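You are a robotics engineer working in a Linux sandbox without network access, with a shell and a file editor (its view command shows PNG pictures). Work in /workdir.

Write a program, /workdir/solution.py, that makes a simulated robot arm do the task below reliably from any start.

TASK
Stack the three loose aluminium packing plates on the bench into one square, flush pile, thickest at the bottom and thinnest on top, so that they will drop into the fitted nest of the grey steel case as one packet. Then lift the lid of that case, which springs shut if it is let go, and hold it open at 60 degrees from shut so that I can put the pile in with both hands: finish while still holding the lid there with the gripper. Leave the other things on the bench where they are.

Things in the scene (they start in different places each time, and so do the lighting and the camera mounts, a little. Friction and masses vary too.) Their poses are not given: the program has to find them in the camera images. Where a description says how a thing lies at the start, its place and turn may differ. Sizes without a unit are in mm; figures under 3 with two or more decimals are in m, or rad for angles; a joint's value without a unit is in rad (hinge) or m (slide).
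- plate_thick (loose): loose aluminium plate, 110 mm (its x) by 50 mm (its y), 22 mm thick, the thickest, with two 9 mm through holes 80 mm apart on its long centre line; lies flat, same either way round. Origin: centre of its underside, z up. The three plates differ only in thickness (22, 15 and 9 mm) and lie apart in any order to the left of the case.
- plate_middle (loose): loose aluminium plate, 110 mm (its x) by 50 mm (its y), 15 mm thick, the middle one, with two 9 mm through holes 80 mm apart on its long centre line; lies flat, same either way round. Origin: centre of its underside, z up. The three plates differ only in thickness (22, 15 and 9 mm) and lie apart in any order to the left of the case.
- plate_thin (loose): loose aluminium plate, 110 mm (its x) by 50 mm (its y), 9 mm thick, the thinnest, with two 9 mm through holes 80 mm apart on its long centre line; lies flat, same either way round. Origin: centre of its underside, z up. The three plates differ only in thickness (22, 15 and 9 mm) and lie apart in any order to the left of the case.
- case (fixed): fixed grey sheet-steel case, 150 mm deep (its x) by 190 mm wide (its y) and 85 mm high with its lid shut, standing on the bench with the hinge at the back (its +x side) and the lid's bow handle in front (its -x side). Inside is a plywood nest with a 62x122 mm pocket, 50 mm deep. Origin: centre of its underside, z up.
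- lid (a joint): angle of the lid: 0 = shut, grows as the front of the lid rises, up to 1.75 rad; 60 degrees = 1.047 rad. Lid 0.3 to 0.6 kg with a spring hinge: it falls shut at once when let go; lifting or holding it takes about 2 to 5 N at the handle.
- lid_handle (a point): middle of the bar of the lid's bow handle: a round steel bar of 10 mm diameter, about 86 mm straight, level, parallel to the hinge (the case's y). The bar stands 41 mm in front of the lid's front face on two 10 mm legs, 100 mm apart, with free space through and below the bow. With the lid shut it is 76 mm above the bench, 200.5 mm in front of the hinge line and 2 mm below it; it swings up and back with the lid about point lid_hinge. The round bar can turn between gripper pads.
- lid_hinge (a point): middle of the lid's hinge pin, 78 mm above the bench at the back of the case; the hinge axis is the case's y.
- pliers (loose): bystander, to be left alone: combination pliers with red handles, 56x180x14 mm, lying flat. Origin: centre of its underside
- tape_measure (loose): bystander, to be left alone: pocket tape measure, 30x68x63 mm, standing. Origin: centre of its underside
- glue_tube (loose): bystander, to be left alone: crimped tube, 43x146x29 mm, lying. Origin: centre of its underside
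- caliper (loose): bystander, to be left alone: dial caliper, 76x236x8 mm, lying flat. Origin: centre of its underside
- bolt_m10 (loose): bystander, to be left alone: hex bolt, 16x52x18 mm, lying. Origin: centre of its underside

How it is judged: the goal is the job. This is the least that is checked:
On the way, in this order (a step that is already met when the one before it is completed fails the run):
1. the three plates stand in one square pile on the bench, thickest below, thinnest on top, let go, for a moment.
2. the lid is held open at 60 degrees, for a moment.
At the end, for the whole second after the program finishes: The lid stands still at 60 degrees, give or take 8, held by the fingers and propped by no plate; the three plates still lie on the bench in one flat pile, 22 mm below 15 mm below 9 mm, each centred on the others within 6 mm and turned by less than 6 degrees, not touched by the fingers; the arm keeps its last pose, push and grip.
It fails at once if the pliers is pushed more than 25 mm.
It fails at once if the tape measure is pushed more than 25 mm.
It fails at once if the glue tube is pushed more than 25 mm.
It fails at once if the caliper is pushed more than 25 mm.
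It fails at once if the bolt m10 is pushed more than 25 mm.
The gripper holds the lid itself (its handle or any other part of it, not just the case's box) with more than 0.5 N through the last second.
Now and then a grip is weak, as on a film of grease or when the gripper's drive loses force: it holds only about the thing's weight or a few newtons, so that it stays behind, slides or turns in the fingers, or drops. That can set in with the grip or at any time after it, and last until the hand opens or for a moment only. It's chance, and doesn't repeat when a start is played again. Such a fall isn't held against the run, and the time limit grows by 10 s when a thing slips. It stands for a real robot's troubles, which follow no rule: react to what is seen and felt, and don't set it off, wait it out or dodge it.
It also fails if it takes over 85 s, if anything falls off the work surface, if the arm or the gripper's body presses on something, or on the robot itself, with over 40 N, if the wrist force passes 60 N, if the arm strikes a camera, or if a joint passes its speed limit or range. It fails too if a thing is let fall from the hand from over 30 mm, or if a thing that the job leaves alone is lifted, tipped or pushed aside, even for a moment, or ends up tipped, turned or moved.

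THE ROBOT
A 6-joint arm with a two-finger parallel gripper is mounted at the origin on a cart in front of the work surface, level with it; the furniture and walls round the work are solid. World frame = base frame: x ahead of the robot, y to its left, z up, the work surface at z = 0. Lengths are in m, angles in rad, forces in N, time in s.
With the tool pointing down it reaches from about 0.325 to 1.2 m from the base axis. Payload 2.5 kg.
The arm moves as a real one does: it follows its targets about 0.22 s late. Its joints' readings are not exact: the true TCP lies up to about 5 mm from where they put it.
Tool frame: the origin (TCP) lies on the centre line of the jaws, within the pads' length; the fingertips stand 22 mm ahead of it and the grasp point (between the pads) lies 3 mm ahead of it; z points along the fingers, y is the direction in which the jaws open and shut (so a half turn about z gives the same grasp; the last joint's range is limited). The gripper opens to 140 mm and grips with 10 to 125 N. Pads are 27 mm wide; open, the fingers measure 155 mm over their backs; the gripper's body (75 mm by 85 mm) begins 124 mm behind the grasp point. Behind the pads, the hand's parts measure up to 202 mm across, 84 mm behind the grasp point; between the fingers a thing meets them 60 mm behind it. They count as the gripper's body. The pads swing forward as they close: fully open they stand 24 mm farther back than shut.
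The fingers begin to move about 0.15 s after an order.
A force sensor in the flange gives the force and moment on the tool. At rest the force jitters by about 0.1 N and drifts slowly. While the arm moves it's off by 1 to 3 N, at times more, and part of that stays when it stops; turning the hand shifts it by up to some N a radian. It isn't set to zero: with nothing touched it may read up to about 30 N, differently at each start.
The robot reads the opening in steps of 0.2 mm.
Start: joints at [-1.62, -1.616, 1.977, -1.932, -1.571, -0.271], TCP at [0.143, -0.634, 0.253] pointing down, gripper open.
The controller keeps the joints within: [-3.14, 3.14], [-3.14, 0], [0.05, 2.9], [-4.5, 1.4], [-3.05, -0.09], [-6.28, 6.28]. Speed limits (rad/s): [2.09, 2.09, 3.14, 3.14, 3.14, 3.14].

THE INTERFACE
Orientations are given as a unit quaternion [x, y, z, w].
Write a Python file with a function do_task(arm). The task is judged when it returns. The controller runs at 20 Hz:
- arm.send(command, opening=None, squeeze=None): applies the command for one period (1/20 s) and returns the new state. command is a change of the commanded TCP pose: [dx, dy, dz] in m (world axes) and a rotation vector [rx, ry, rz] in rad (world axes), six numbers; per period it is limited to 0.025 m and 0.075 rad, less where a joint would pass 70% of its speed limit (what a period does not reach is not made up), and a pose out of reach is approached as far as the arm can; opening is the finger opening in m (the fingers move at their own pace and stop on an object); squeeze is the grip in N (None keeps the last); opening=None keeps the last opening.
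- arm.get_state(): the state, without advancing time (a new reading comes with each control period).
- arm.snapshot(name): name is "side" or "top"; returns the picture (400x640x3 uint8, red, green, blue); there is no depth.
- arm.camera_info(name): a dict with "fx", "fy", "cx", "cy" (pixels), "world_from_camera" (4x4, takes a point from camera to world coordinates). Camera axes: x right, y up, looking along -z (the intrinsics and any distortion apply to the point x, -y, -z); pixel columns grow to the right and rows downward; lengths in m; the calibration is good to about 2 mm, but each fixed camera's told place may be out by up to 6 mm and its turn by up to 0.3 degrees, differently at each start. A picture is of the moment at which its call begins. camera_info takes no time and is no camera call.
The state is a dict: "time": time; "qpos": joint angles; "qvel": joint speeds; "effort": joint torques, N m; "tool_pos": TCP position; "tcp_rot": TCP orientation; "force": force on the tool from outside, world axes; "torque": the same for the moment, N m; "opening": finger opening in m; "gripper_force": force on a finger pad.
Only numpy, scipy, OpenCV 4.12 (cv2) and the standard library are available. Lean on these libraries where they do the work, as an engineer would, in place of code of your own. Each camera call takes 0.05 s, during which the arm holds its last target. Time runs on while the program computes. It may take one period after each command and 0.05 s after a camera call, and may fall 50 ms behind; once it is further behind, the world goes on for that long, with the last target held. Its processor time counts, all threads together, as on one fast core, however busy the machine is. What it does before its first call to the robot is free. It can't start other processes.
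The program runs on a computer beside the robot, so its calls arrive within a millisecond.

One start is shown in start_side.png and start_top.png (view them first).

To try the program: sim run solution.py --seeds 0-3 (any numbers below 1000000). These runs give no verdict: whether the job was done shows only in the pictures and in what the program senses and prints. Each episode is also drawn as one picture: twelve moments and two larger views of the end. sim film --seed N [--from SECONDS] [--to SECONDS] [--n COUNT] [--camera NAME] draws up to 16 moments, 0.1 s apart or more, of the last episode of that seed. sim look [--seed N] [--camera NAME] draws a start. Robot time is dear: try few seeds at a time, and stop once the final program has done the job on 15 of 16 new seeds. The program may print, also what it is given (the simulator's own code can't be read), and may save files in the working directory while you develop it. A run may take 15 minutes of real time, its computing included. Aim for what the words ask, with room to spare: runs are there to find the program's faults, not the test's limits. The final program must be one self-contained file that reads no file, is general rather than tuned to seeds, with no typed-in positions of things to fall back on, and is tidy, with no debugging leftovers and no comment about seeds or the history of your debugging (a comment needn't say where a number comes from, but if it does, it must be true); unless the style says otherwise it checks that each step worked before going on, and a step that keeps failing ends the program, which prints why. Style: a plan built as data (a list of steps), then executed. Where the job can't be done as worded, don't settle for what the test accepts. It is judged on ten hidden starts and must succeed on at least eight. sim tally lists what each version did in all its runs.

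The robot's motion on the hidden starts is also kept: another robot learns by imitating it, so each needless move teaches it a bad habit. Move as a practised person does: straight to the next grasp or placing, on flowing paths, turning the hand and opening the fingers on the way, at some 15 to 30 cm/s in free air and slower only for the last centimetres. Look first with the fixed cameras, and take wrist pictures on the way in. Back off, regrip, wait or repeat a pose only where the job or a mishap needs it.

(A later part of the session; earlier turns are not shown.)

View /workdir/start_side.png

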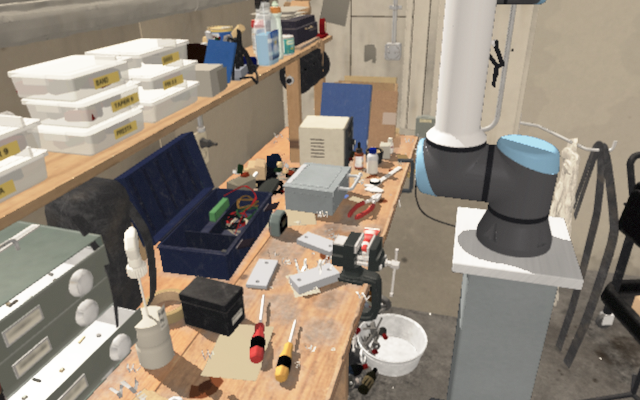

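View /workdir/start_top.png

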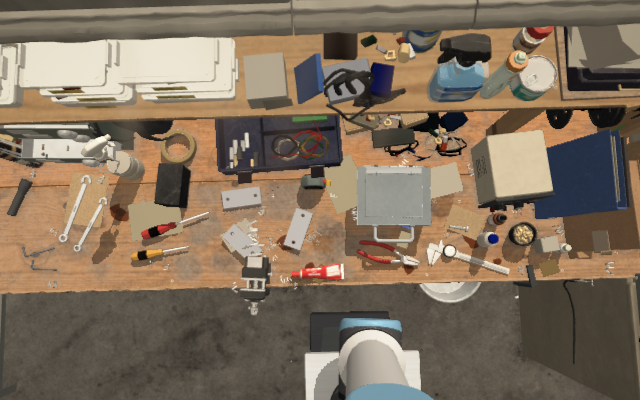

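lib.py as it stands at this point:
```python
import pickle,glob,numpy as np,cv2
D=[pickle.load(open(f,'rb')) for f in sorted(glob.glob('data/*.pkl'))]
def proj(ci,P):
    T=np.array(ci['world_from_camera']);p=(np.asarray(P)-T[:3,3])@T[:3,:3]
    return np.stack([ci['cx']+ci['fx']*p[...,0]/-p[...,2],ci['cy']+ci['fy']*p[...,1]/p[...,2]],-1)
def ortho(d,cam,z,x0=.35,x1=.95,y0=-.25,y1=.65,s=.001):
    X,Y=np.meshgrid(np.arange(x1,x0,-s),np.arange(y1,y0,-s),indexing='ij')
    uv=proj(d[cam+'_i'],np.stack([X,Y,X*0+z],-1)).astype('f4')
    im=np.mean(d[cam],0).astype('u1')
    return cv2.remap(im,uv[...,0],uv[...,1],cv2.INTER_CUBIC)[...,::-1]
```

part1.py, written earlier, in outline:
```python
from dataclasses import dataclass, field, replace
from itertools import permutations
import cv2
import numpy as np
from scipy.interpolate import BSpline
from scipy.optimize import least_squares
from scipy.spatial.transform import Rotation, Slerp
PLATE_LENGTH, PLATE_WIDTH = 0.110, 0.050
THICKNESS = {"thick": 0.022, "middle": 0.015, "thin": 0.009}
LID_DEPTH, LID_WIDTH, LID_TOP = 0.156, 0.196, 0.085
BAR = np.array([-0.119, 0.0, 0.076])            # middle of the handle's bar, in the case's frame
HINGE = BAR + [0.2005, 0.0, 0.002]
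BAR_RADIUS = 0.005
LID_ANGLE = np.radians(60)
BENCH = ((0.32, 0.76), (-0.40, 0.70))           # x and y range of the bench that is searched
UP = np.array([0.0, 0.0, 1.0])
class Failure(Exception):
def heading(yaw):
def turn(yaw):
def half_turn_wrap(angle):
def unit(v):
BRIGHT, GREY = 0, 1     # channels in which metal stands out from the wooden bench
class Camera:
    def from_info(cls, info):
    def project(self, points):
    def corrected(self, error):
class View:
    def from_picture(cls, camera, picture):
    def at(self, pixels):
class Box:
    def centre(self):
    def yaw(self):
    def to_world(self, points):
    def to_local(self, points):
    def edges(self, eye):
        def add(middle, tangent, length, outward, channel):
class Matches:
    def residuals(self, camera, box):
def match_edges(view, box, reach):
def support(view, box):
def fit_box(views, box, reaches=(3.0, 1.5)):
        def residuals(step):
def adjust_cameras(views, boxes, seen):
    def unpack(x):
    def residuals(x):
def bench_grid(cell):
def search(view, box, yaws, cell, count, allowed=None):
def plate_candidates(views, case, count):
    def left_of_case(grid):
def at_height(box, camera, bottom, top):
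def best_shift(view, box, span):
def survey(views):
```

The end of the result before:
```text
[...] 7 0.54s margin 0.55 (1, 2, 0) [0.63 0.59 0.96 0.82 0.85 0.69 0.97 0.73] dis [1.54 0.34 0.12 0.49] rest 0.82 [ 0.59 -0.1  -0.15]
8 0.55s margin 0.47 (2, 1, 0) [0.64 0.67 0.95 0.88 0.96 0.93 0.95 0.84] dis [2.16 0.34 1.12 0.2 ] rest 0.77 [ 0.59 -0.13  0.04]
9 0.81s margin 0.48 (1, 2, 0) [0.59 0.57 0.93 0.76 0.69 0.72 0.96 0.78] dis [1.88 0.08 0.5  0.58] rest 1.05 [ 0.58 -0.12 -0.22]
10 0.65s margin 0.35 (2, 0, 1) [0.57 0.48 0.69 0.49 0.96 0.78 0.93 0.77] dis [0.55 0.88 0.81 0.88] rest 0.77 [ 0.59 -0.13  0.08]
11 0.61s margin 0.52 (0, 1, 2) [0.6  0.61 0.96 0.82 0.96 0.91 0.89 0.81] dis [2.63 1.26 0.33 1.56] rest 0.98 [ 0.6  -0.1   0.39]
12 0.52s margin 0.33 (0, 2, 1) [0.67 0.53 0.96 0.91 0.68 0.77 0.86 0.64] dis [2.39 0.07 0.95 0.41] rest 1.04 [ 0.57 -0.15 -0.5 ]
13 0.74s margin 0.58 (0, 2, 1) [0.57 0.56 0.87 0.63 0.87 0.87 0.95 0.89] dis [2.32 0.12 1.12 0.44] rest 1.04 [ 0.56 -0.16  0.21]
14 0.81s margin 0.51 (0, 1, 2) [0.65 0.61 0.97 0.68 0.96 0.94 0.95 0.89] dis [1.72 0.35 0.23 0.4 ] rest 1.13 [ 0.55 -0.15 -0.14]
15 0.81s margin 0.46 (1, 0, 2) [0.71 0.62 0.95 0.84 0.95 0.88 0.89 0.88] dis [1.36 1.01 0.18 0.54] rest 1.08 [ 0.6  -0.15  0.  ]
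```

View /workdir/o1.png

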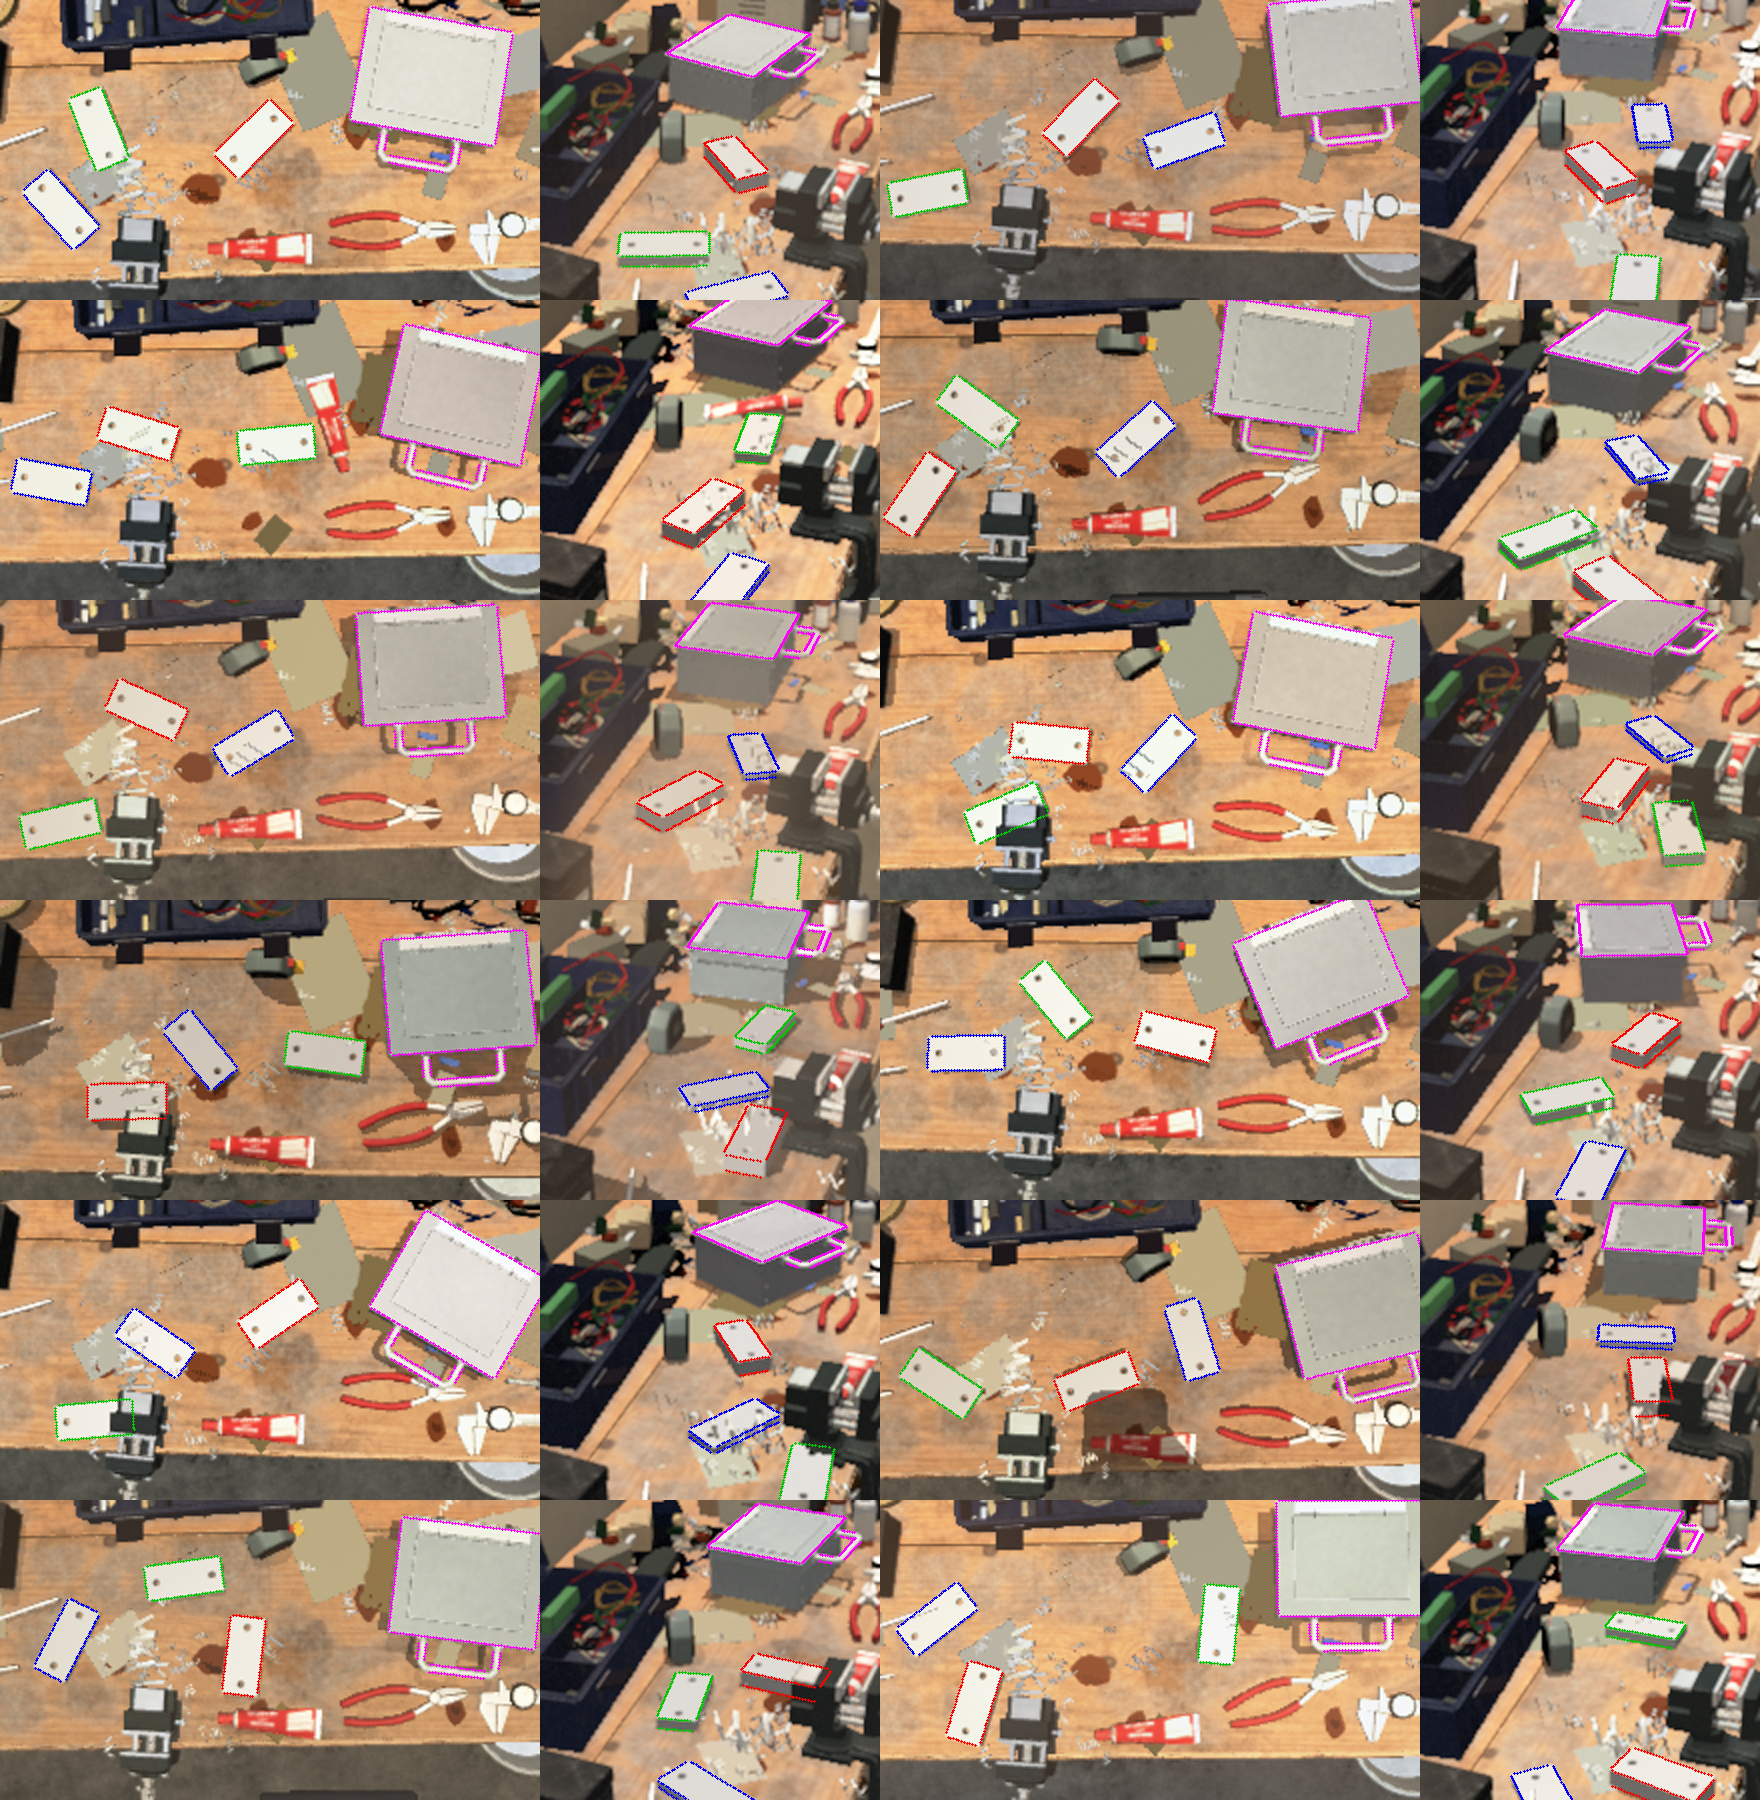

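```bash
cd /workdir; cat > t2.py <<'E'
from lib import *
from part1 import *
import collections
np.set_printoptions(precision=2,suppress=True,linewidth=150)
R=collections.defaultdict(list)
for d in D:
    v0=[View.from_picture(Camera.from_info(d[n+'_i']),d[n][0]) for n in('top','side')]
    v,case,pl=survey(v0)
    for j,w in enumerate(v):
      for nm,b in [('case',case)]+[('pl',p) for p in pl.values()]:
        m=match_edges(w,b,2.0); r=-m.residuals(w.camera,b); E=b.edges(w.camera.pos)
        for p,x in zip(m.points,r):
            e=E[np.argmin(np.linalg.norm(E[:,:3]-p,axis=1))]
            if nm=='case': R[nm,j,e[2]>.084,round(e[1],1) if e[3] else 0,tuple(np.round(e[6:8]).astype(int).tolist())].append(x)
            else: R[nm,j,e[9],abs(e[6])].append(x)
for k in sorted(R,key=str): print(k,len(R[k]),np.percentile(R[k],[25,50,75]))
E
python3 t2.py
cat part1.py > exp.py; cat >> exp.py <<'E'
import pickle
def do_task(arm):
    log=[];pics=[]
    v0=[View.from_picture(Camera.from_info(arm.camera_info(n)),arm.snapshot(n)) for n in('top','side')]
    v,case,pl=survey(v0)
    s=arm.get_state(); P=[s['tool_pos'].copy(),Rotation.from_quat(s['tcp_rot'])]
    def send(p,r,**k):
        s=arm.send(np.r_[p-P[0],(r*P[1].inv()).as_rotvec()],**k);P[:]=p,r
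        log.append(dict(s,cmd=p,tag=tag[0]));return s
    def go(p,r,T,**k):
        p0=P[0];sl=Slerp([0,1],Rotation.concatenate([P[1],r]))
        for u in np.linspace(0,1,int(T*20)+1)[1:]:
            u=u*u*(3-2*u);send(p0+u*(p-p0),sl(u),**k)
    def hold(n,**k):
        for _ in range(n): send(*P,**k)
    def pic():
        pics.append((arm.get_state(),arm.snapshot('top'),arm.snapshot('side')))
    def down(y):
        c=[Rotation.from_euler('xz',[np.pi,y+k*np.pi]) for k in(0,1)]
        return min(c,key=lambda r:(r*P[1].inv()).magnitude())
    tag=['go'];m=pl['middle'];t=pl['thick']
    go(np.array([.5,-.2,.28]),down(0),2.5,opening=.08,squeeze=40)
    go(m.centre+.15*UP,down(m.yaw),2.5); go(m.centre+.03*UP,P[1],1);hold(10);pic()
    tag[0]='touch';f0=log[-1]['force']
    for i in range(60):
        s=send(P[0]-.0005*UP,P[1])
        if (s['force']-f0)[2]>3:break
    hold(10);z=s['tool_pos'][2]
    tag[0]='close';go(np.r_[P[0][:2],z+.006],P[1],.2);hold(20,opening=0);pic()
    tag[0]='lift';go(P[0]+.06*UP,P[1],.8);hold(8);pic()
    go(t.centre+(z+.066)*UP,down(t.yaw),1.5);hold(8);pic()
    go(t.centre+(z+.034)*UP,P[1],.6);hold(8);pic()
    tag[0]='place';f0=log[-1]['force']
    for i in range(60):
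        s=send(P[0]-.001*UP,P[1])
        if (s['force']-f0)[2]>3:break
    send(s['tool_pos'].copy(),P[1]);hold(8)
    tag[0]='open';hold(12,opening=.075);go(P[0]+.12*UP,P[1],1);pic()
    tag[0]='lid'
    r=Rotation.from_rotvec(case.yaw*UP)*Rotation.from_euler('y',-np.radians(25))*Rotation.from_euler('xz',[np.pi,np.pi/2])
    r=min([r,r*Rotation.from_rotvec(np.pi*UP)],key=lambda q:(q*P[1].inv()).magnitude())
    zt=r.apply(UP);b=case.to_world(BAR)
    go(b-.08*zt,r,2.5,opening=.035,squeeze=20);hold(6);pic();go(b-.004*zt,r,1.5);hold(6);pic();hold(15,opening=0);pic()
    tag[0]='arc'
    for u in np.linspace(0,1,60):
        a=LID_ANGLE*u*u*(3-2*u)
        s=send(case.to_world(HINGE+Rotation.from_euler('y',a).apply(BAR-HINGE))-.004*zt,r)
    hold(15);pic()
    pickle.dump((log,pics,[(w.camera.focal,w.camera.centre,w.camera.rot,w.camera.pos) for w in v],case.pose,{k:b.pose for k,b in pl.items()}),open('exp.pkl','wb'))
E
sim run exp.py --seeds 9; ls pics
```

```text
('case', 0, np.False_, 0, (-1, 0)) 303 [-0.42 -0.26 -0.14]
('case', 0, np.False_, 0, (1, 0)) 287 [-0.95 -0.73 -0.54]
('case', 0, np.False_, np.float64(-0.0), (0, 1)) 94 [-0.8  -0.64 -0.46]
('case', 0, np.False_, np.float64(-0.1), (0, -1)) 95 [-0.5  -0.33 -0.2 ]
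('case', 0, np.False_, np.float64(0.0), (0, -1)) 96 [-0.41 -0.22 -0.05]
('case', 0, np.False_, np.float64(0.1), (0, 1)) 87 [-0.87 -0.6  -0.45]
('case', 0, np.True_, 0, (-1, 0)) 733 [0.07 0.25 0.44]
('case', 0, np.True_, 0, (1, 0)) 655 [0.32 0.59 1.13]
('case', 0, np.True_, np.float64(-0.1), (0, -1)) 524 [0.11 0.31 0.52]
('case', 0, np.True_, np.float64(0.1), (0, 1)) 608 [-0.    0.13  0.29]
('case', 1, np.False_, 0, (-1, 0)) 297 [-0.72 -0.48 -0.17]
('case', 1, np.False_, 0, (1, 0)) 298 [-0.37 -0.17 -0.01]
('case', 1, np.False_, np.float64(-0.0), (0, 1)) 5 [-0.92 -0.82 -0.82]
('case', 1, np.False_, np.float64(-0.1), (0, -1)) 6 [0.01 0.04 0.05]
('case', 1, np.False_, np.float64(-0.1), (0, 0)) 90 [0.08 0.21 0.32]
('case', 1, np.False_, np.float64(0.0), (0, -1)) 6 [0.12 0.16 0.19]
('case', 1, np.False_, np.float64(0.0), (0, 0)) 175 [-0.99 -0.09  0.2 ]
('case', 1, np.False_, np.float64(0.1), (0, 0)) 70 [-1.05 -0.97 -0.82]
('case', 1, np.False_, np.float64(0.1), (0, 1)) 6 [-0.96 -0.9  -0.84]
('case', 1, np.True_, 0, (-1, 0)) 713 [0.38 0.54 0.7 ]
('case', 1, np.True_, 0, (1, 0)) 717 [0.24 0.4  0.59]
('case', 1, np.True_, np.float64(-0.1), (0, -1)) 566 [-0.12 -0.    0.22]
('case', 1, np.True_, np.float64(0.1), (0, 1)) 574 [0.49 0.65 0.78]
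('pl', 0, np.float64(0.0), np.float64(0.0)) 2456 [-0.14 -0.03  0.07]
('pl', 0, np.float64(0.0), np.float64(1.0)) 1037 [-0.18 -0.05  0.06]
('pl', 1, np.float64(0.0), np.float64(0.0)) 2406 [-0.06  0.05  0.17]
('pl', 1, np.float64(0.0), np.float64(1.0)) 967 [-0.1   0.04  0.17]
('pl', 1, np.float64(1.0), np.float64(0.0)) 734 [-0.39 -0.25 -0.07]
('pl', 1, np.float64(1.0), np.float64(1.0)) 370 [-0.44 -0.27 -0.11]
seed 9: stopped at 9.04 s: the force at the wrist passed 60 N (9.04 s, 0.45 s of it while the program computed)
  peaks (forces smoothed over 0.04 s; joint_speed as a share of its limit): {'wrist_N': 60.83, 'joint_speed': 0.29}
seed 9 drawn, picture: /workdir/pics/film_17_9.png
1 run
film_17_9.png
```

View /workdir/pics/film_17_9.png

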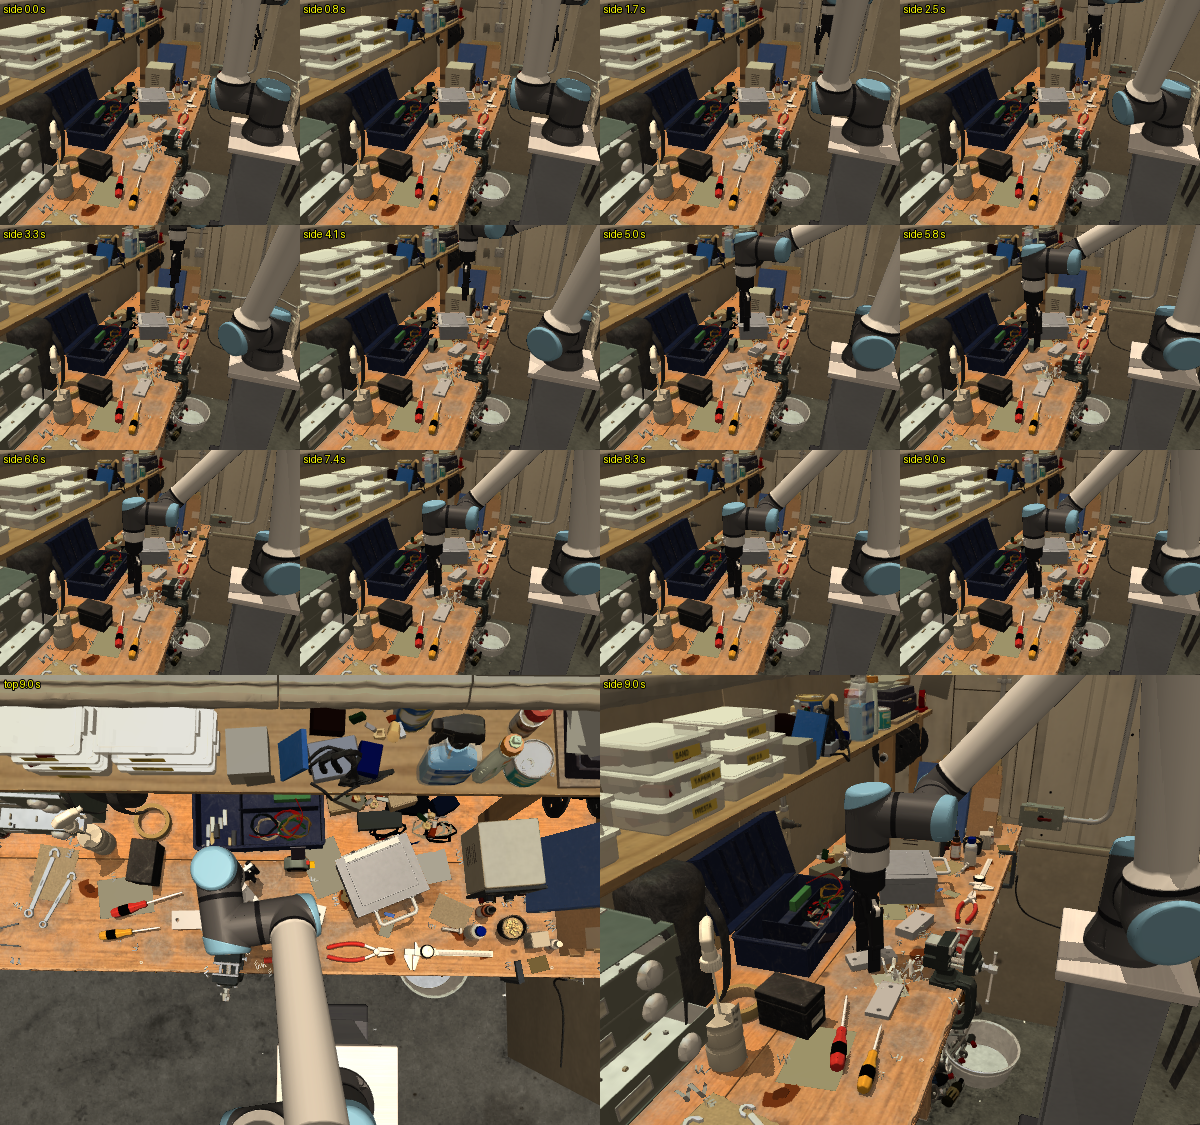

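```bash
cd /workdir; python3 - <<'E'
s=open('exp.py').read()
s=s.replace("hold(10);z=s['tool_pos'][2]","z=s['tool_pos'][2];send(s['tool_pos']+.002*UP,P[1]);hold(8)")
s=s.replace("P[0]-.001*UP","P[0]-.0005*UP")
s=s.replace("s=send(P[0]-.0005*UP,P[1])","s=send(P[0]-.0005*UP,P[1])")
s=s.replace("        pics.append((arm.get_state(),arm.snapshot('top'),arm.snapshot('side')))","        pics.append((arm.get_state(),arm.snapshot('top'),arm.snapshot('side')));pickle.dump((log,pics),open('exp0.pkl','wb'))")
open('exp.py','w').write(s)
E
sim run exp.py --seeds 9; cat > pl.py <<'E'
import pickle,numpy as np,sys
np.set_printoptions(precision=1,suppress=True,linewidth=170)
log=pickle.load(open(sys.argv[1],'rb'))[0]
f0=log[0]['force']
for i,s in enumerate(log):
    if s['tag'] in('touch','place','close','open') and (s['tag'] not in('touch','place') or 1) or i%4==0: print('%.2f'%s['time'],s['tag'],s['tool_pos']*1e3,(s['cmd']-s['tool_pos'])*1e3,s['force']-f0,'%.1f %.1f'%(s['opening']*1e3,s['gripper_force']))
E
python3 pl.py exp.pkl || python3 pl.py exp0.pkl
```

```text
seed 9: stopped at 24.70 s: the force at the wrist passed 60 N (24.7 s, 0.41 s of it while the program computed)
  peaks (forces smoothed over 0.04 s; joint_speed as a share of its limit): {'wrist_N': 60.24, 'joint_speed': 0.29}
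seed 9 drawn, picture: /workdir/pics/film_18_9.png
1 run
0.56 go [ 143.  -634.1  253.2] [0.4 0.5 0. ] [0. 0. 0.] 140.1 0.0
0.76 go [ 144.5 -632.3  253.3] [ 8.5 10.4  0.7] [-0.4 -0.7 -0.1] 117.7 0.0
0.96 go [ 154.  -620.8  254. ] [19.5 23.8  1.5] [ 0.  -0.7 -0.6] 80.1 0.0
1.16 go [ 173.8 -597.   255.6] [29.  35.7  2.1] [-0.  -1.6 -1.4] 80.1 0.0
1.36 go [ 202.5 -562.7  257.8] [36.2 45.   2.6] [ 1.4 -1.1 -1. ] 80.1 0.0
1.56 go [ 238.  -520.2  260.5] [41.1 51.5  2.9] [ 0.9 -1.4 -1.2] 80.1 0.0
1.76 go [ 277.9 -472.2  263.5] [43.6 55.1  3.1] [ 0.9 -1.2 -0.7] 80.1 0.0
1.96 go [ 320.  -421.3  266.6] [43.9 55.9  3.2] [ 1.3 -0.3 -0.2] 80.1 0.0
2.16 go [ 362.1 -370.2  269.7] [42.1 53.8  3.2] [0.1 2.8 0.1] 80.1 0.0
2.36 go [ 402.  -321.5  272.6] [38.1 48.7  2.9] [0.9 1.1 1.3] 80.1 0.0
2.56 go [ 437.6 -277.8  275.3] [31.9 40.7  2.4] [-0.1  1.2  0.4] 80.1 0.0
2.76 go [ 466.7 -241.8  277.5] [23.3 29.6  1.7] [0.  2.  0.4] 80.1 0.0
2.96 go [ 487.2 -216.2  279.1] [12.4 15.7  0.9] [-0.1  2.1  0.7] 80.1 0.0
3.16 go [ 497.2 -203.4  279.7] [ 3.4  8.3 -1.1] [-0.4  2.1 -0.6] 80.1 0.0
3.36 go [ 500.4 -194.1  278.2] [ 2.7 19.2 -5.1] [-1.8  0.1  1.4] 80.1 0.0
3.56 go [ 503.4 -174.4  272.9] [ 4.  32.6 -9. ] [-1.1  0.9 -1.6] 80.1 0.0
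3.76 go [ 507.8 -142.4  264.1] [  5.1  44.  -12.2] [-1.   0.2 -1.6] 80.1 0.0
3.96 go [ 513.4 -100.3  252.4] [  5.8  52.4 -14.5] [-0.7  1.3 -0.6] 80.1 0.0
4.16 go [519.9 -50.8 238.7] [  6.2  57.8 -15.9] [-0.4  1.2  1.3] 80.1 0.0
4.36 go [527.    3.2 223.8] [  6.4  60.1 -16.6] [-1.7  2.2 -0.4] 80.1 0.0
4.56 go [534.1  58.8 208.4] [  6.2  59.3 -16.4] [-1.4  3.2  1.2] 80.1 0.0
4.76 go [540.9 113.3 193.4] [  5.8  55.4 -15.4] [ 0.1 -0.2 -0.1] 80.1 0.0
4.96 go [547.  163.7 179.6] [  5.1  48.3 -13.4] [-2.4  2.8  0.1] 80.1 0.0
5.16 go [552.2 207.1 167.5] [  4.1  38.1 -10.6] [-2.   1.1 -0. ] 80.1 0.0
5.36 go [556.2 240.7 158.2] [ 2.7 24.7 -6.9] [-0.2  2.6 -0.2] 80.1 0.0
5.56 go [558.5 261.5 152.4] [ 1.   8.8 -3.3] [-1.6  2.5 -0.3] 80.1 0.0
5.76 go [559.5 268.7 147.6] [  0.    1.6 -16.4] [-1.2  2.   0.9] 80.1 0.0
5.96 go [559.8 270.1 130.2] [ -0.3   0.2 -31.2] [-1.6  2.5  0.3] 80.1 0.0
6.16 go [560.  270.3 100.2] [ -0.5  -0.  -36.3] [-1.   1.7 -0.7] 80.1 0.0
6.36 go [559.9 270.3  66.8] [ -0.4  -0.1 -29.5] [-2.1  3.4 -0.6] 80.1 0.0
6.56 go [559.5 270.3  41.5] [ -0.1   0.  -11.5] [-1.4  3.6 -1.1] 80.1 0.0
6.76 go [559.4 270.2  32. ] [ 0.1  0.  -2. ] [-1.7  2.1 -0.7] 80.1 0.0
6.96 go [559.5 270.3  30.3] [ 0.   0.  -0.3] [-1.9  1.5  0.1] 80.1 0.0
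7.16 touch [559.5 270.3  30. ] [ 0.  -0.  -0.5] [-2.1  1.8  0.1] 80.1 0.0
7.21 touch [559.5 270.3  30. ] [-0. -0. -1.] [-2.   1.8  0.2] 80.1 0.0
7.26 touch [559.5 270.3  29.9] [-0.  -0.  -1.4] [-2.2  1.9  0.1] 80.1 0.0
7.31 touch [559.5 270.3  29.6] [-0.  -0.  -1.6] [-2.3  1.7  0.1] 80.1 0.0
7.36 touch [559.5 270.3  29.3] [-0.  -0.  -1.8] [-2.2  1.5  0.2] 80.1 0.0
7.41 touch [559.5 270.3  28.9] [-0.  -0.  -1.9] [-2.1  2.   0.3] 80.1 0.0
7.46 touch [559.5 270.3  28.5] [-0. -0. -2.] [-2.   2.3  0.2] 80.1 0.0
7.51 touch [559.5 270.3  28.1] [-0.  -0.  -2.1] [-2.3  1.9 -0. ] 80.1 0.0
7.56 touch [559.5 270.3  27.6] [-0.  -0.  -2.1] [-2.3  2.1  0.3] 80.1 0.0
7.61 touch [559.5 270.3  27.1] [-0.  -0.  -2.1] [-2.   2.2  0.4] 80.1 0.0
7.66 touch [559.5 270.3  26.6] [-0.  -0.  -2.1] [-2.3  1.9  0.4] 80.1 0.0
7.71 touch [559.5 270.3  26.1] [-0.  -0.  -2.1] [-1.8  2.5  0.2] 80.1 0.0
7.76 touch [559.5 270.3  25.6] [-0.  -0.  -2.1] [-1.7  2.4  0.2] 80.1 0.0
7.81 touch [559.5 270.3  25.1] [-0.  -0.  -2.1] [-2.  2. -0.] 80.1 0.0
7.86 touch [559.5 270.3  24.6] [-0.  -0.  -2.1] [-1.8  2.1 -0.6] 80.1 0.0
7.91 touch [559.5 270.3  24.1] [-0.  -0.  -2.1] [-2.   2.2 -0.4] 80.1 0.0
7.96 touch [559.5 270.3  23.6] [-0.  -0.  -2.1] [-1.7  2.5  0.5] 80.1 0.0
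8.01 touch [559.5 270.3  23.1] [-0.  -0.  -2.1] [-1.9  2.1  0. ] 80.1 0.0
8.06 touch [559.5 270.3  22.6] [-0.  -0.  -2.1] [-1.8  2.2 -0.1] 80.1 0.0
8.11 touch [559.5 270.3  22.1] [-0.  -0.  -2.1] [-2.3  1.9 -0.1] 80.1 0.0
8.16 touch [559.5 270.3  21.6] [-0.  -0.  -2.1] [-1.9  2.1 -0. ] 80.1 0.0
8.21 touch [559.5 270.3  21.1] [-0.  -0.  -2.1] [-2.1  1.9  0.2] 80.1 0.0
8.26 touch [559.5 270.3  20.6] [-0.  -0.  -2.1] [-1.7  1.8  0.4] 80.1 0.0
8.31 touch [559.5 270.3  20.1] [ 0.  -0.  -2.1] [-2.2  2.2  0.5] 80.1 0.0
8.36 touch [559.5 270.3  19.6] [-0.   0.  -2.1] [-2.5  2.1 -0.2] 80.1 0.0
8.41 touch [559.5 270.3  19.1] [-0.  -0.  -2.1] [-2.6  2.2 -0.4] 80.1 0.0
8.46 touch [559.5 270.3  18.6] [-0.  -0.  -2.1] [-2.2  2.1 -0.4] 80.1 0.0
8.51 touch [559.5 270.3  18.1] [ 0.  -0.  -2.1] [-2.3  2.   0. ] 80.1 0.0
8.56 touch [559.5 270.3  17.6] [-0.  -0.  -2.1] [-2.3  2.  -0.1] 80.1 0.0
8.61 touch [559.5 270.3  17.1] [-0.   0.  -2.1] [-2.4  2.5 -0.2] 80.1 0.0
8.66 touch [559.5 270.3  16.6] [ 0.  -0.  -2.1] [-1.9  2.7 -0.2] 80.1 0.0
8.71 touch [559.5 270.3  16.1] [-0.   0.  -2.1] [-2.4  2.9  0.2] 80.1 0.0
8.76 touch [559.5 270.3  15.6] [-0.  -0.  -2.1] [-2.2  2.7  0. ] 80.1 0.0
8.81 touch [559.5 270.3  15.2] [-0.  -0.  -2.2] [-5.4  1.4 12.9] 80.1 6.6
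8.86 touch [559.6 270.3  15. ] [-0.1 -0.   2.2] [-15.1  -3.1  31.7] 80.1 15.9
8.91 touch [559.7 270.3  15. ] [-0.2 -0.1  2.1] [-15.3  -3.3  30.3] 80.1 15.0
8.96 touch [559.5 270.3  15.3] [-0.  -0.   1.9] [-4.7  1.3  3. ] 80.1 1.6
9.01 touch [559.5 270.3  15.6] [-0.  -0.   1.5] [-1.9  2.4 -0.6] 80.1 0.0
9.06 touch [559.5 270.3  16.1] [-0.  -0.   1.1] [-2.2  2.3 -0.6] 80.1 0.0
9.11 touch [559.5 270.3  16.4] [-0.  -0.   0.7] [-2.2  2.  -0.3] 80.1 0.0
9.16 touch [559.5 270.3  16.7] [-0.  -0.   0.5] [-1.7  2.5  0.1] 80.1 0.0
9.21 touch [559.5 270.3  16.8] [-0.  -0.   0.3] [-1.9  2.   0.5] 80.1 0.0
9.26 touch [559.5 270.3  16.9] [-0.  -0.   0.2] [-1.8  2.1  0.1] 80.1 0.0
9.31 close [559.5 270.3  17. ] [-0.  -0.   0.8] [-1.9  2.   0.1] 80.1 0.0
9.36 close [559.5 270.3  17.1] [ 0.  -0.   2.1] [-1.9  2.3 -0.4] 80.1 0.0
9.41 close [559.5 270.3  17.3] [0.  0.  3.2] [-1.8  2.3 -0.3] 80.1 0.0
9.46 close [559.4 270.3  17.8] [0.1 0.  3.4] [-2.2  2.  -0.4] 80.1 0.0
9.51 close [559.4 270.3  18.5] [0.  0.  2.7] [-2.1  1.6 -0.5] 80.1 0.0
9.56 close [559.5 270.3  19.3] [0.  0.  1.9] [-1.8  1.5 -0.2] 80.1 0.0
9.61 close [559.5 270.3  19.9] [-0.  -0.   1.3] [-2.5  2.1 -0. ] 80.1 0.0
9.66 close [559.5 270.3  20.3] [-0.  -0.   0.8] [-2.   1.8 -0.5] 70.1 0.0
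9.71 close [559.5 270.3  20.6] [-0.  -0.   0.5] [-2.1  1.8 -0.2] 57.7 0.0
9.76 close [559.8 270.3  21. ] [-0.3 -0.   0.1] [2.8 2.1 4.5] 47.9 40.7
9.81 close [559.8 270.3  21.2] [-0.3 -0.  -0. ] [-1.4  2.   1.9] 47.9 40.9
9.86 close [559.7 270.3  21.2] [-0.2 -0.  -0. ] [-1.4  1.9  1. ] 47.9 40.8
9.91 close [559.7 270.3  21.2] [-0.2 -0.  -0. ] [-1.4  2.   0.4] 47.9 40.8
9.96 close [559.6 270.3  21.2] [-0.1 -0.  -0. ] [-1.5  2.2  0.3] 47.9 40.8
10.01 close [559.6 270.3  21.2] [-0.1 -0.  -0. ] [-1.9  2.4  0.1] 47.9 40.7
10.06 close [559.6 270.3  21.2] [-0.1 -0.  -0. ] [-1.7  2.1  0. ] 47.9 40.7
10.11 close [559.6 270.3  21.2] [-0.1 -0.  -0. ] [-1.6  2.2  0.2] 47.9 40.7
10.16 close [559.6 270.3  21.2] [-0.1 -0.  -0. ] [-1.7  2.2  0. ] 47.9 40.7
10.21 close [559.6 270.3  21.2] [-0.1 -0.  -0. ] [-1.7  2.1  0.2] 47.9 40.7
10.26 close [559.6 270.3  21.2] [-0.1 -0.  -0. ] [-1.6  2.3 -0.2] 47.9 40.7
10.31 close [559.6 270.3  21.2] [-0.1 -0.  -0. ] [-1.7  2.1 -0.2] 47.9 40.7
10.36 close [559.6 270.3  21.2] [-0.1 -0.  -0. ] [-1.5  2.2 -0.4] 47.9 40.7
10.41 close [559.6 270.3  21.2] [-0.1 -0.  -0. ] [-1.5  2.1 -0.1] 47.9 40.7
10.46 close [559.6 270.3  21.2] [-0.1 -0.  -0. ] [-1.4  2.1 -0.1] 47.9 40.7
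10.76 lift [559.3 270.2  21.9] [0.2 0.  8.6] [-2.1  1.7 -2. ] 47.9 40.6
10.96 lift [559.2 270.2  31.4] [ 0.3  0.1 19.8] [-1.5  2.3 -2.1] 47.9 40.6
11.16 lift [559.4 270.3  50. ] [ 0.1  0.  21.7] [-2.8  1.8 -2. ] 47.9 40.6
11.36 lift [559.6 270.3  69.1] [-0.1 -0.  12.1] [-2.   1.1 -2.2] 47.9 40.6
11.56 lift [559.5 270.3  78.7] [-0.  -0.   2.5] [-1.8  1.8 -2.4] 47.9 40.6
11.76 lift [559.4 270.3  80.6] [0.1 0.  0.5] [-2.   2.1 -2.9] 47.9 40.6
12.06 lift [559.1 269.4  81. ] [-2.2 -7.6  0.2] [-2.   1.9 -2.8] 47.9 40.6
12.26 lift [556.5 260.4  81. ] [ -6.1 -20.6   0.1] [-1.3  1.5 -2.6] 47.9 40.6
12.46 lift [550.4 239.6  81.1] [ -9.1 -30.5   0.1] [-2.6  3.6 -1.2] 47.9 40.6
12.66 lift [541.8 210.1  81.1] [-10.8 -35.4   0. ] [-1.3  2.8 -2.7] 47.9 40.6
12.86 lift [532.  176.7  81.2] [-10.8 -35.1  -0. ] [-1.9  2.  -1.4] 47.9 40.6
13.06 lift [522.3 144.3  81.2] [ -9.2 -29.7  -0. ] [-2.7  2.8 -1.6] 47.9 40.6
13.26 lift [514.3 117.8  81.2] [ -5.9 -19.    0. ] [-2.1 -0.4 -2. ] 47.9 40.6
13.46 lift [509.4 102.1  81. ] [-1.6 -5.5  0.1] [-3.5  1.6 -2.3] 47.9 40.6
13.66 lift [507.9  97.6  81. ] [-0.2 -1.   0.1] [-2.9  1.9 -2.5] 47.9 40.6
13.96 lift [507.6  96.7  81. ] [ 0.1 -0.1 -2.2] [-2.7  1.5 -2.5] 47.9 40.6
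14.16 lift [507.7  96.6  77.3] [ -0.   -0.  -12.1] [-2.8  1.7 -1.3] 47.9 40.6
14.36 lift [507.7  96.6  65.4] [  0.   -0.  -13.9] [-2.   1.7 -1.7] 47.9 40.6
14.56 lift [507.6  96.6  53.7] [ 0.2 -0.  -4.6] [-2.1  2.1 -2.2] 47.9 40.6
14.76 lift [507.5  96.6  49.8] [ 0.2 -0.  -0.7] [-3.   1.4 -1.6] 47.9 40.6
15.01 place [507.6  96.6  49.1] [ 0.2 -0.  -0.5] [-3.1  1.6 -1.4] 47.9 40.6
15.06 place [507.6  96.6  49.1] [ 0.1 -0.  -0.9] [-3.   2.1 -1.3] 47.9 40.6
15.11 place [507.6  96.6  48.9] [ 0.1 -0.  -1.3] [-3.2  2.  -1.3] 47.9 40.6
15.16 place [507.6  96.6  48.7] [ 0.1 -0.  -1.5] [-2.9  1.4 -1.2] 47.9 40.6
15.21 place [507.6  96.6  48.4] [ 0.1 -0.  -1.7] [-2.9  1.5 -1.1] 47.9 40.6
15.26 place [507.6  96.6  48. ] [ 0.1 -0.  -1.8] [-3.2  1.5 -1.4] 47.9 40.6
15.31 place [507.6  96.6  47.6] [ 0.1 -0.  -1.9] [-2.6  1.7 -1.8] 47.9 40.6
15.36 place [507.6  96.6  47.1] [ 0.1 -0.  -1.9] [-2.7  1.8 -1.7] 47.9 40.6
15.41 place [507.6  96.6  46.6] [ 0.1 -0.  -2. ] [-3.   1.5 -1.6] 47.9 40.6
15.46 place [507.6  96.6  46.1] [ 0.1 -0.  -2. ] [-3.   1.5 -2.1] 47.9 40.6
15.51 place [507.6  96.6  45.7] [ 0.1 -0.  -2. ] [-3.1  1.4 -1.7] 47.9 40.6
15.56 place [507.6  96.6  45.2] [ 0.1 -0.  -2. ] [-2.9  1.5 -1.3] 47.9 40.6
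15.61 place [507.6  96.6  44.7] [ 0.1 -0.  -2. ] [-2.9  1.6 -1.5] 47.9 40.6
15.66 place [507.6  96.6  44.2] [ 0.1 -0.  -2. ] [-2.8  1.9 -1.3] 47.9 40.6
15.71 place [507.6  96.6  43.7] [ 0.1 -0.  -2. ] [-2.6  1.5 -1.7] 47.9 40.6
15.76 place [507.6  96.6  43.2] [ 0.1 -0.  -2. ] [-3.3  0.9 -0. ] 47.9 40.7
15.81 place [507.8  96.6  42.8] [-0.   0.  -2.2] [-5.3  1.5 11.1] 47.9 41.6
15.86 place [508.3  96.5  42.8] [-0.5  0.1  0.1] [-7.   2.1 20.5] 47.9 42.4
15.91 place [508.7  96.5  42.8] [-0.9  0.1  0.1] [-7.4  2.2 21.8] 47.9 42.5
15.96 place [508.7  96.5  42.8] [-0.9  0.1  0. ] [-3.4  2.1 12.1] 47.9 41.7
16.01 place [508.6  96.5  42.9] [-0.8  0.1 -0. ] [-1.7  1.4  5.4] 47.9 41.2
16.06 place [508.4  96.5  42.9] [-0.6  0.1 -0.1] [-2.1  1.4  3.9] 47.9 41.0
16.11 place [508.3  96.5  42.9] [-0.5  0.1 -0.1] [-1.9  1.8  2.4] 47.9 40.9
16.16 place [508.2  96.6  42.9] [-0.4  0.  -0.1] [-2.3  1.5  2.3] 47.9 40.9
16.21 place [508.1  96.6  42.9] [-0.3  0.  -0.1] [-2.2  1.5  1.7] 47.9 40.9
16.26 place [508.1  96.6  43. ] [-0.3  0.  -0.1] [-2.2  1.6  1.5] 47.9 40.9
16.31 open [508.1  96.6  43. ] [-0.3  0.  -0.1] [-2.4  1.9  1.5] 47.9 40.9
16.36 open [508.   96.6  43. ] [-0.3  0.  -0.1] [-2.5  1.4  1.6] 47.9 40.8
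16.41 open [508.   96.6  43. ] [-0.2  0.  -0.1] [-2.6  1.5  1.3] 47.9 40.8
16.46 open [507.9  96.6  42.9] [-0.1  0.  -0. ] [-3.1  2.  -0.1] 57.9 0.0
16.51 open [507.8  96.6  42.8] [-0.  0. -0.] [-3.1  1.8  0. ] 70.3 0.0
16.56 open [507.8  96.6  42.8] [-0. -0.  0.] [-3.1  1.7 -0.2] 74.8 0.0
16.61 open [507.8  96.6  42.8] [-0. -0.  0.] [-3.   1.9 -0.2] 75.0 0.0
16.66 open [507.8  96.6  42.8] [ 0. -0.  0.] [-2.9  1.6  0. ] 75.0 0.0
16.71 open [507.8  96.6  42.8] [-0. -0.  0.] [-3.1  1.6 -0.2] 75.0 0.0
16.76 open [507.8  96.6  42.8] [0. 0. 0.] [-3.4  1.2 -0.1] 75.0 0.0
16.81 open [507.8  96.6  42.8] [ 0. -0.  0.] [-3.2  1.8 -0.2] 75.0 0.0
16.86 open [507.8  96.6  42.8] [-0. -0.  0.] [-3.1  1.4 -0. ] 75.0 0.0
16.91 open [507.8  96.6  42.8] [0.  0.  0.9] [-3.2  1.6 -0.3] 75.0 0.0
16.96 open [507.8  96.6  42.9] [ 0.  -0.   3.3] [-3.1  1.4 -0.5] 75.0 0.0
17.01 open [507.7  96.6  43.1] [ 0.1 -0.   7. ] [-3.1  1.3 -0.8] 75.0 0.0
17.06 open [507.7  96.6  44. ] [ 0.1 -0.  11.3] [-3.3  1.5 -1.1] 75.0 0.0
17.11 open [507.6  96.6  45.7] [ 0.2 -0.  15.9] [-2.6  1.5 -0.8] 75.0 0.0
17.16 open [507.6  96.6  48.3] [ 0.2 -0.  20.4] [-2.4  1.3 -1. ] 75.0 0.0
17.21 open [507.6  96.6  52.1] [ 0.2 -0.  24.6] [-3.8  1.6 -0.7] 75.0 0.0
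17.26 open [507.7  96.6  56.8] [ 0.1 -0.  28.2] [-3.3  1.5 -1.9] 75.0 0.0
17.31 open [507.8  96.6  62.6] [ 0.   0.  31.3] [-3.  -0.  -2.3] 75.0 0.0
17.36 open [507.9  96.6  69.1] [-0.1  0.  33.7] [-3.8  0.2 -1.8] 75.0 0.0
17.41 open [508.   96.6  76.4] [-0.2  0.  35.4] [-2.6  0.2 -0.4] 75.0 0.0
17.46 open [508.1  96.5  84.2] [-0.3  0.  36.4] [-3.7  2.1  0.9] 75.0 0.0
17.51 open [508.2  96.5  92.4] [-0.4  0.1 36.6] [-3.   0.8 -1.2] 75.0 0.0
17.56 open [508.2  96.5 100.8] [-0.5  0.1 36.1] [-2.7  0.6 -0.4] 75.0 0.0
17.61 open [508.3  96.5 109.3] [-0.5  0.1 34.8] [-2.7  0.9 -0.6] 75.0 0.0
17.66 open [508.4  96.5 117.7] [-0.6  0.1 32.7] [-3.1  0.9  0. ] 75.0 0.0
17.71 open [508.4  96.5 125.7] [-0.6  0.1 29.8] [-3.1  0.6 -1. ] 75.0 0.0
17.76 open [508.4  96.5 133.3] [-0.6  0.1 26.2] [-2.7  0.7  0.8] 75.0 0.0
17.81 open [508.4  96.5 140.2] [-0.6  0.1 21.8] [-3.8  1.4 -0.4] 75.0 0.0
17.86 open [508.3  96.5 146.2] [-0.5  0.1 16.6] [-2.7  1.3 -0.4] 75.0 0.0
18.16 lid [507.9  96.1 161.5] [-1.  -4.2  1.1] [-3.6  1.9 -0.8] 65.0 0.0
18.36 lid [506.8  91.1 162.3] [ -2.5 -12.   -0.5] [-3.2  2.4 -0.1] 35.0 0.0
18.56 lid [504.2  78.8 161.8] [ -4.  -19.3  -1. ] [-3.4  2.2  0.3] 35.0 0.0
18.76 lid [500.5  59.8 160.8] [ -5.3 -25.1  -1.5] [-3.3  1.4 -0.6] 35.0 0.0
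18.96 lid [495.6  35.7 159.5] [ -6.1 -29.2  -1.7] [-2.5  2.6  0.7] 35.0 0.0
19.16 lid [490.    8.  157.9] [ -6.6 -31.6  -1.8] [-5.1  0.3 -0.7] 35.0 0.0
19.36 lid [483.9 -21.8 156.2] [ -6.8 -32.4  -1.8] [-3.2  1.2  0.9] 35.0 0.0
19.56 lid [477.7 -52.  154.4] [ -6.6 -31.6  -1.7] [-4.2  0.5 -0.6] 35.0 0.0
19.76 lid [471.8 -81.2 152.7] [ -6.  -29.1  -1.4] [-2.9  1.1  0.8] 35.0 0.0
19.96 lid [ 466.4 -107.7  151.2] [ -5.1 -24.9  -1.2] [-5.2  0.8 -0.2] 35.0 0.0
20.16 lid [ 461.8 -130.1  149.9] [ -3.9 -18.9  -0.8] [-2.2  1.  -1.1] 35.0 0.0
20.36 lid [ 458.4 -146.8  149.1] [ -2.3 -11.3  -0.5] [-3.8  1.5 -1.5] 35.0 0.0
20.56 lid [ 456.5 -156.1  148.6] [-0.7 -3.1 -0.1] [-3.7  0.2 -0.9] 35.0 0.0
20.76 lid [ 455.9 -158.7  148.5] [-0.1 -0.5 -0. ] [-3.2  0.6 -0.7] 35.0 0.0
21.06 lid [ 456.  -159.1  148.2] [ 1.3  0.5 -3. ] [-3.1  0.6 -0.6] 35.0 0.0
21.26 lid [ 457.5 -158.6  144.7] [ 3.5  1.5 -8.2] [-3.5  0.6 -0.6] 35.0 0.0
21.46 lid [ 461.1 -157.2  136.4] [  5.2   2.3 -12.2] [-4.2  0.5 -0.1] 35.0 0.0
21.66 lid [ 466.1 -155.1  124.8] [  6.    2.7 -14.2] [-4.4  1.1 -0.7] 35.0 0.0
21.86 lid [ 471.8 -152.8  111.5] [  6.    2.7 -14.1] [-3.8  0.4 -0.3] 35.0 0.0
22.06 lid [ 477.3 -150.5   98.7] [  5.1   2.3 -11.9] [-3.5  0.1 -0.2] 35.0 0.0
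22.26 lid [ 481.8 -148.5   88.1] [ 3.3  1.4 -7.6] [-4.1  1.1 -1.3] 35.0 0.0
22.46 lid [ 484.5 -147.3   81.8] [ 1.   0.4 -2.1] [-3.1  0.4 -0.6] 35.0 0.0
22.66 lid [ 485.3 -147.    80. ] [ 0.2  0.1 -0.4] [-3.5  0.2 -0.5] 35.0 0.0
22.96 lid [ 485.5 -146.9   79.6] [ 0.  0. -0.] [-3.5  0.1 -0.6] 25.0 0.0
23.16 lid [ 483.5 -147.6   78.2] [2.  0.7 1.4] [-43.2 -16.2   0.8] 12.4 19.4
23.36 lid [ 483.5 -147.7   78.2] [2.  0.7 1.4] [-43.4 -15.9   1.1] 12.4 19.4
Traceback (most recent call last):
  File "/workdir/pl.py", line 3, in <module>
    log=pickle.load(open(sys.argv[1],'rb'))[0]
                    ~~~~^^^^^^^^^^^^^^^^^^
FileNotFoundError: [Errno 2] No such file or directory: 'exp.pkl'
```

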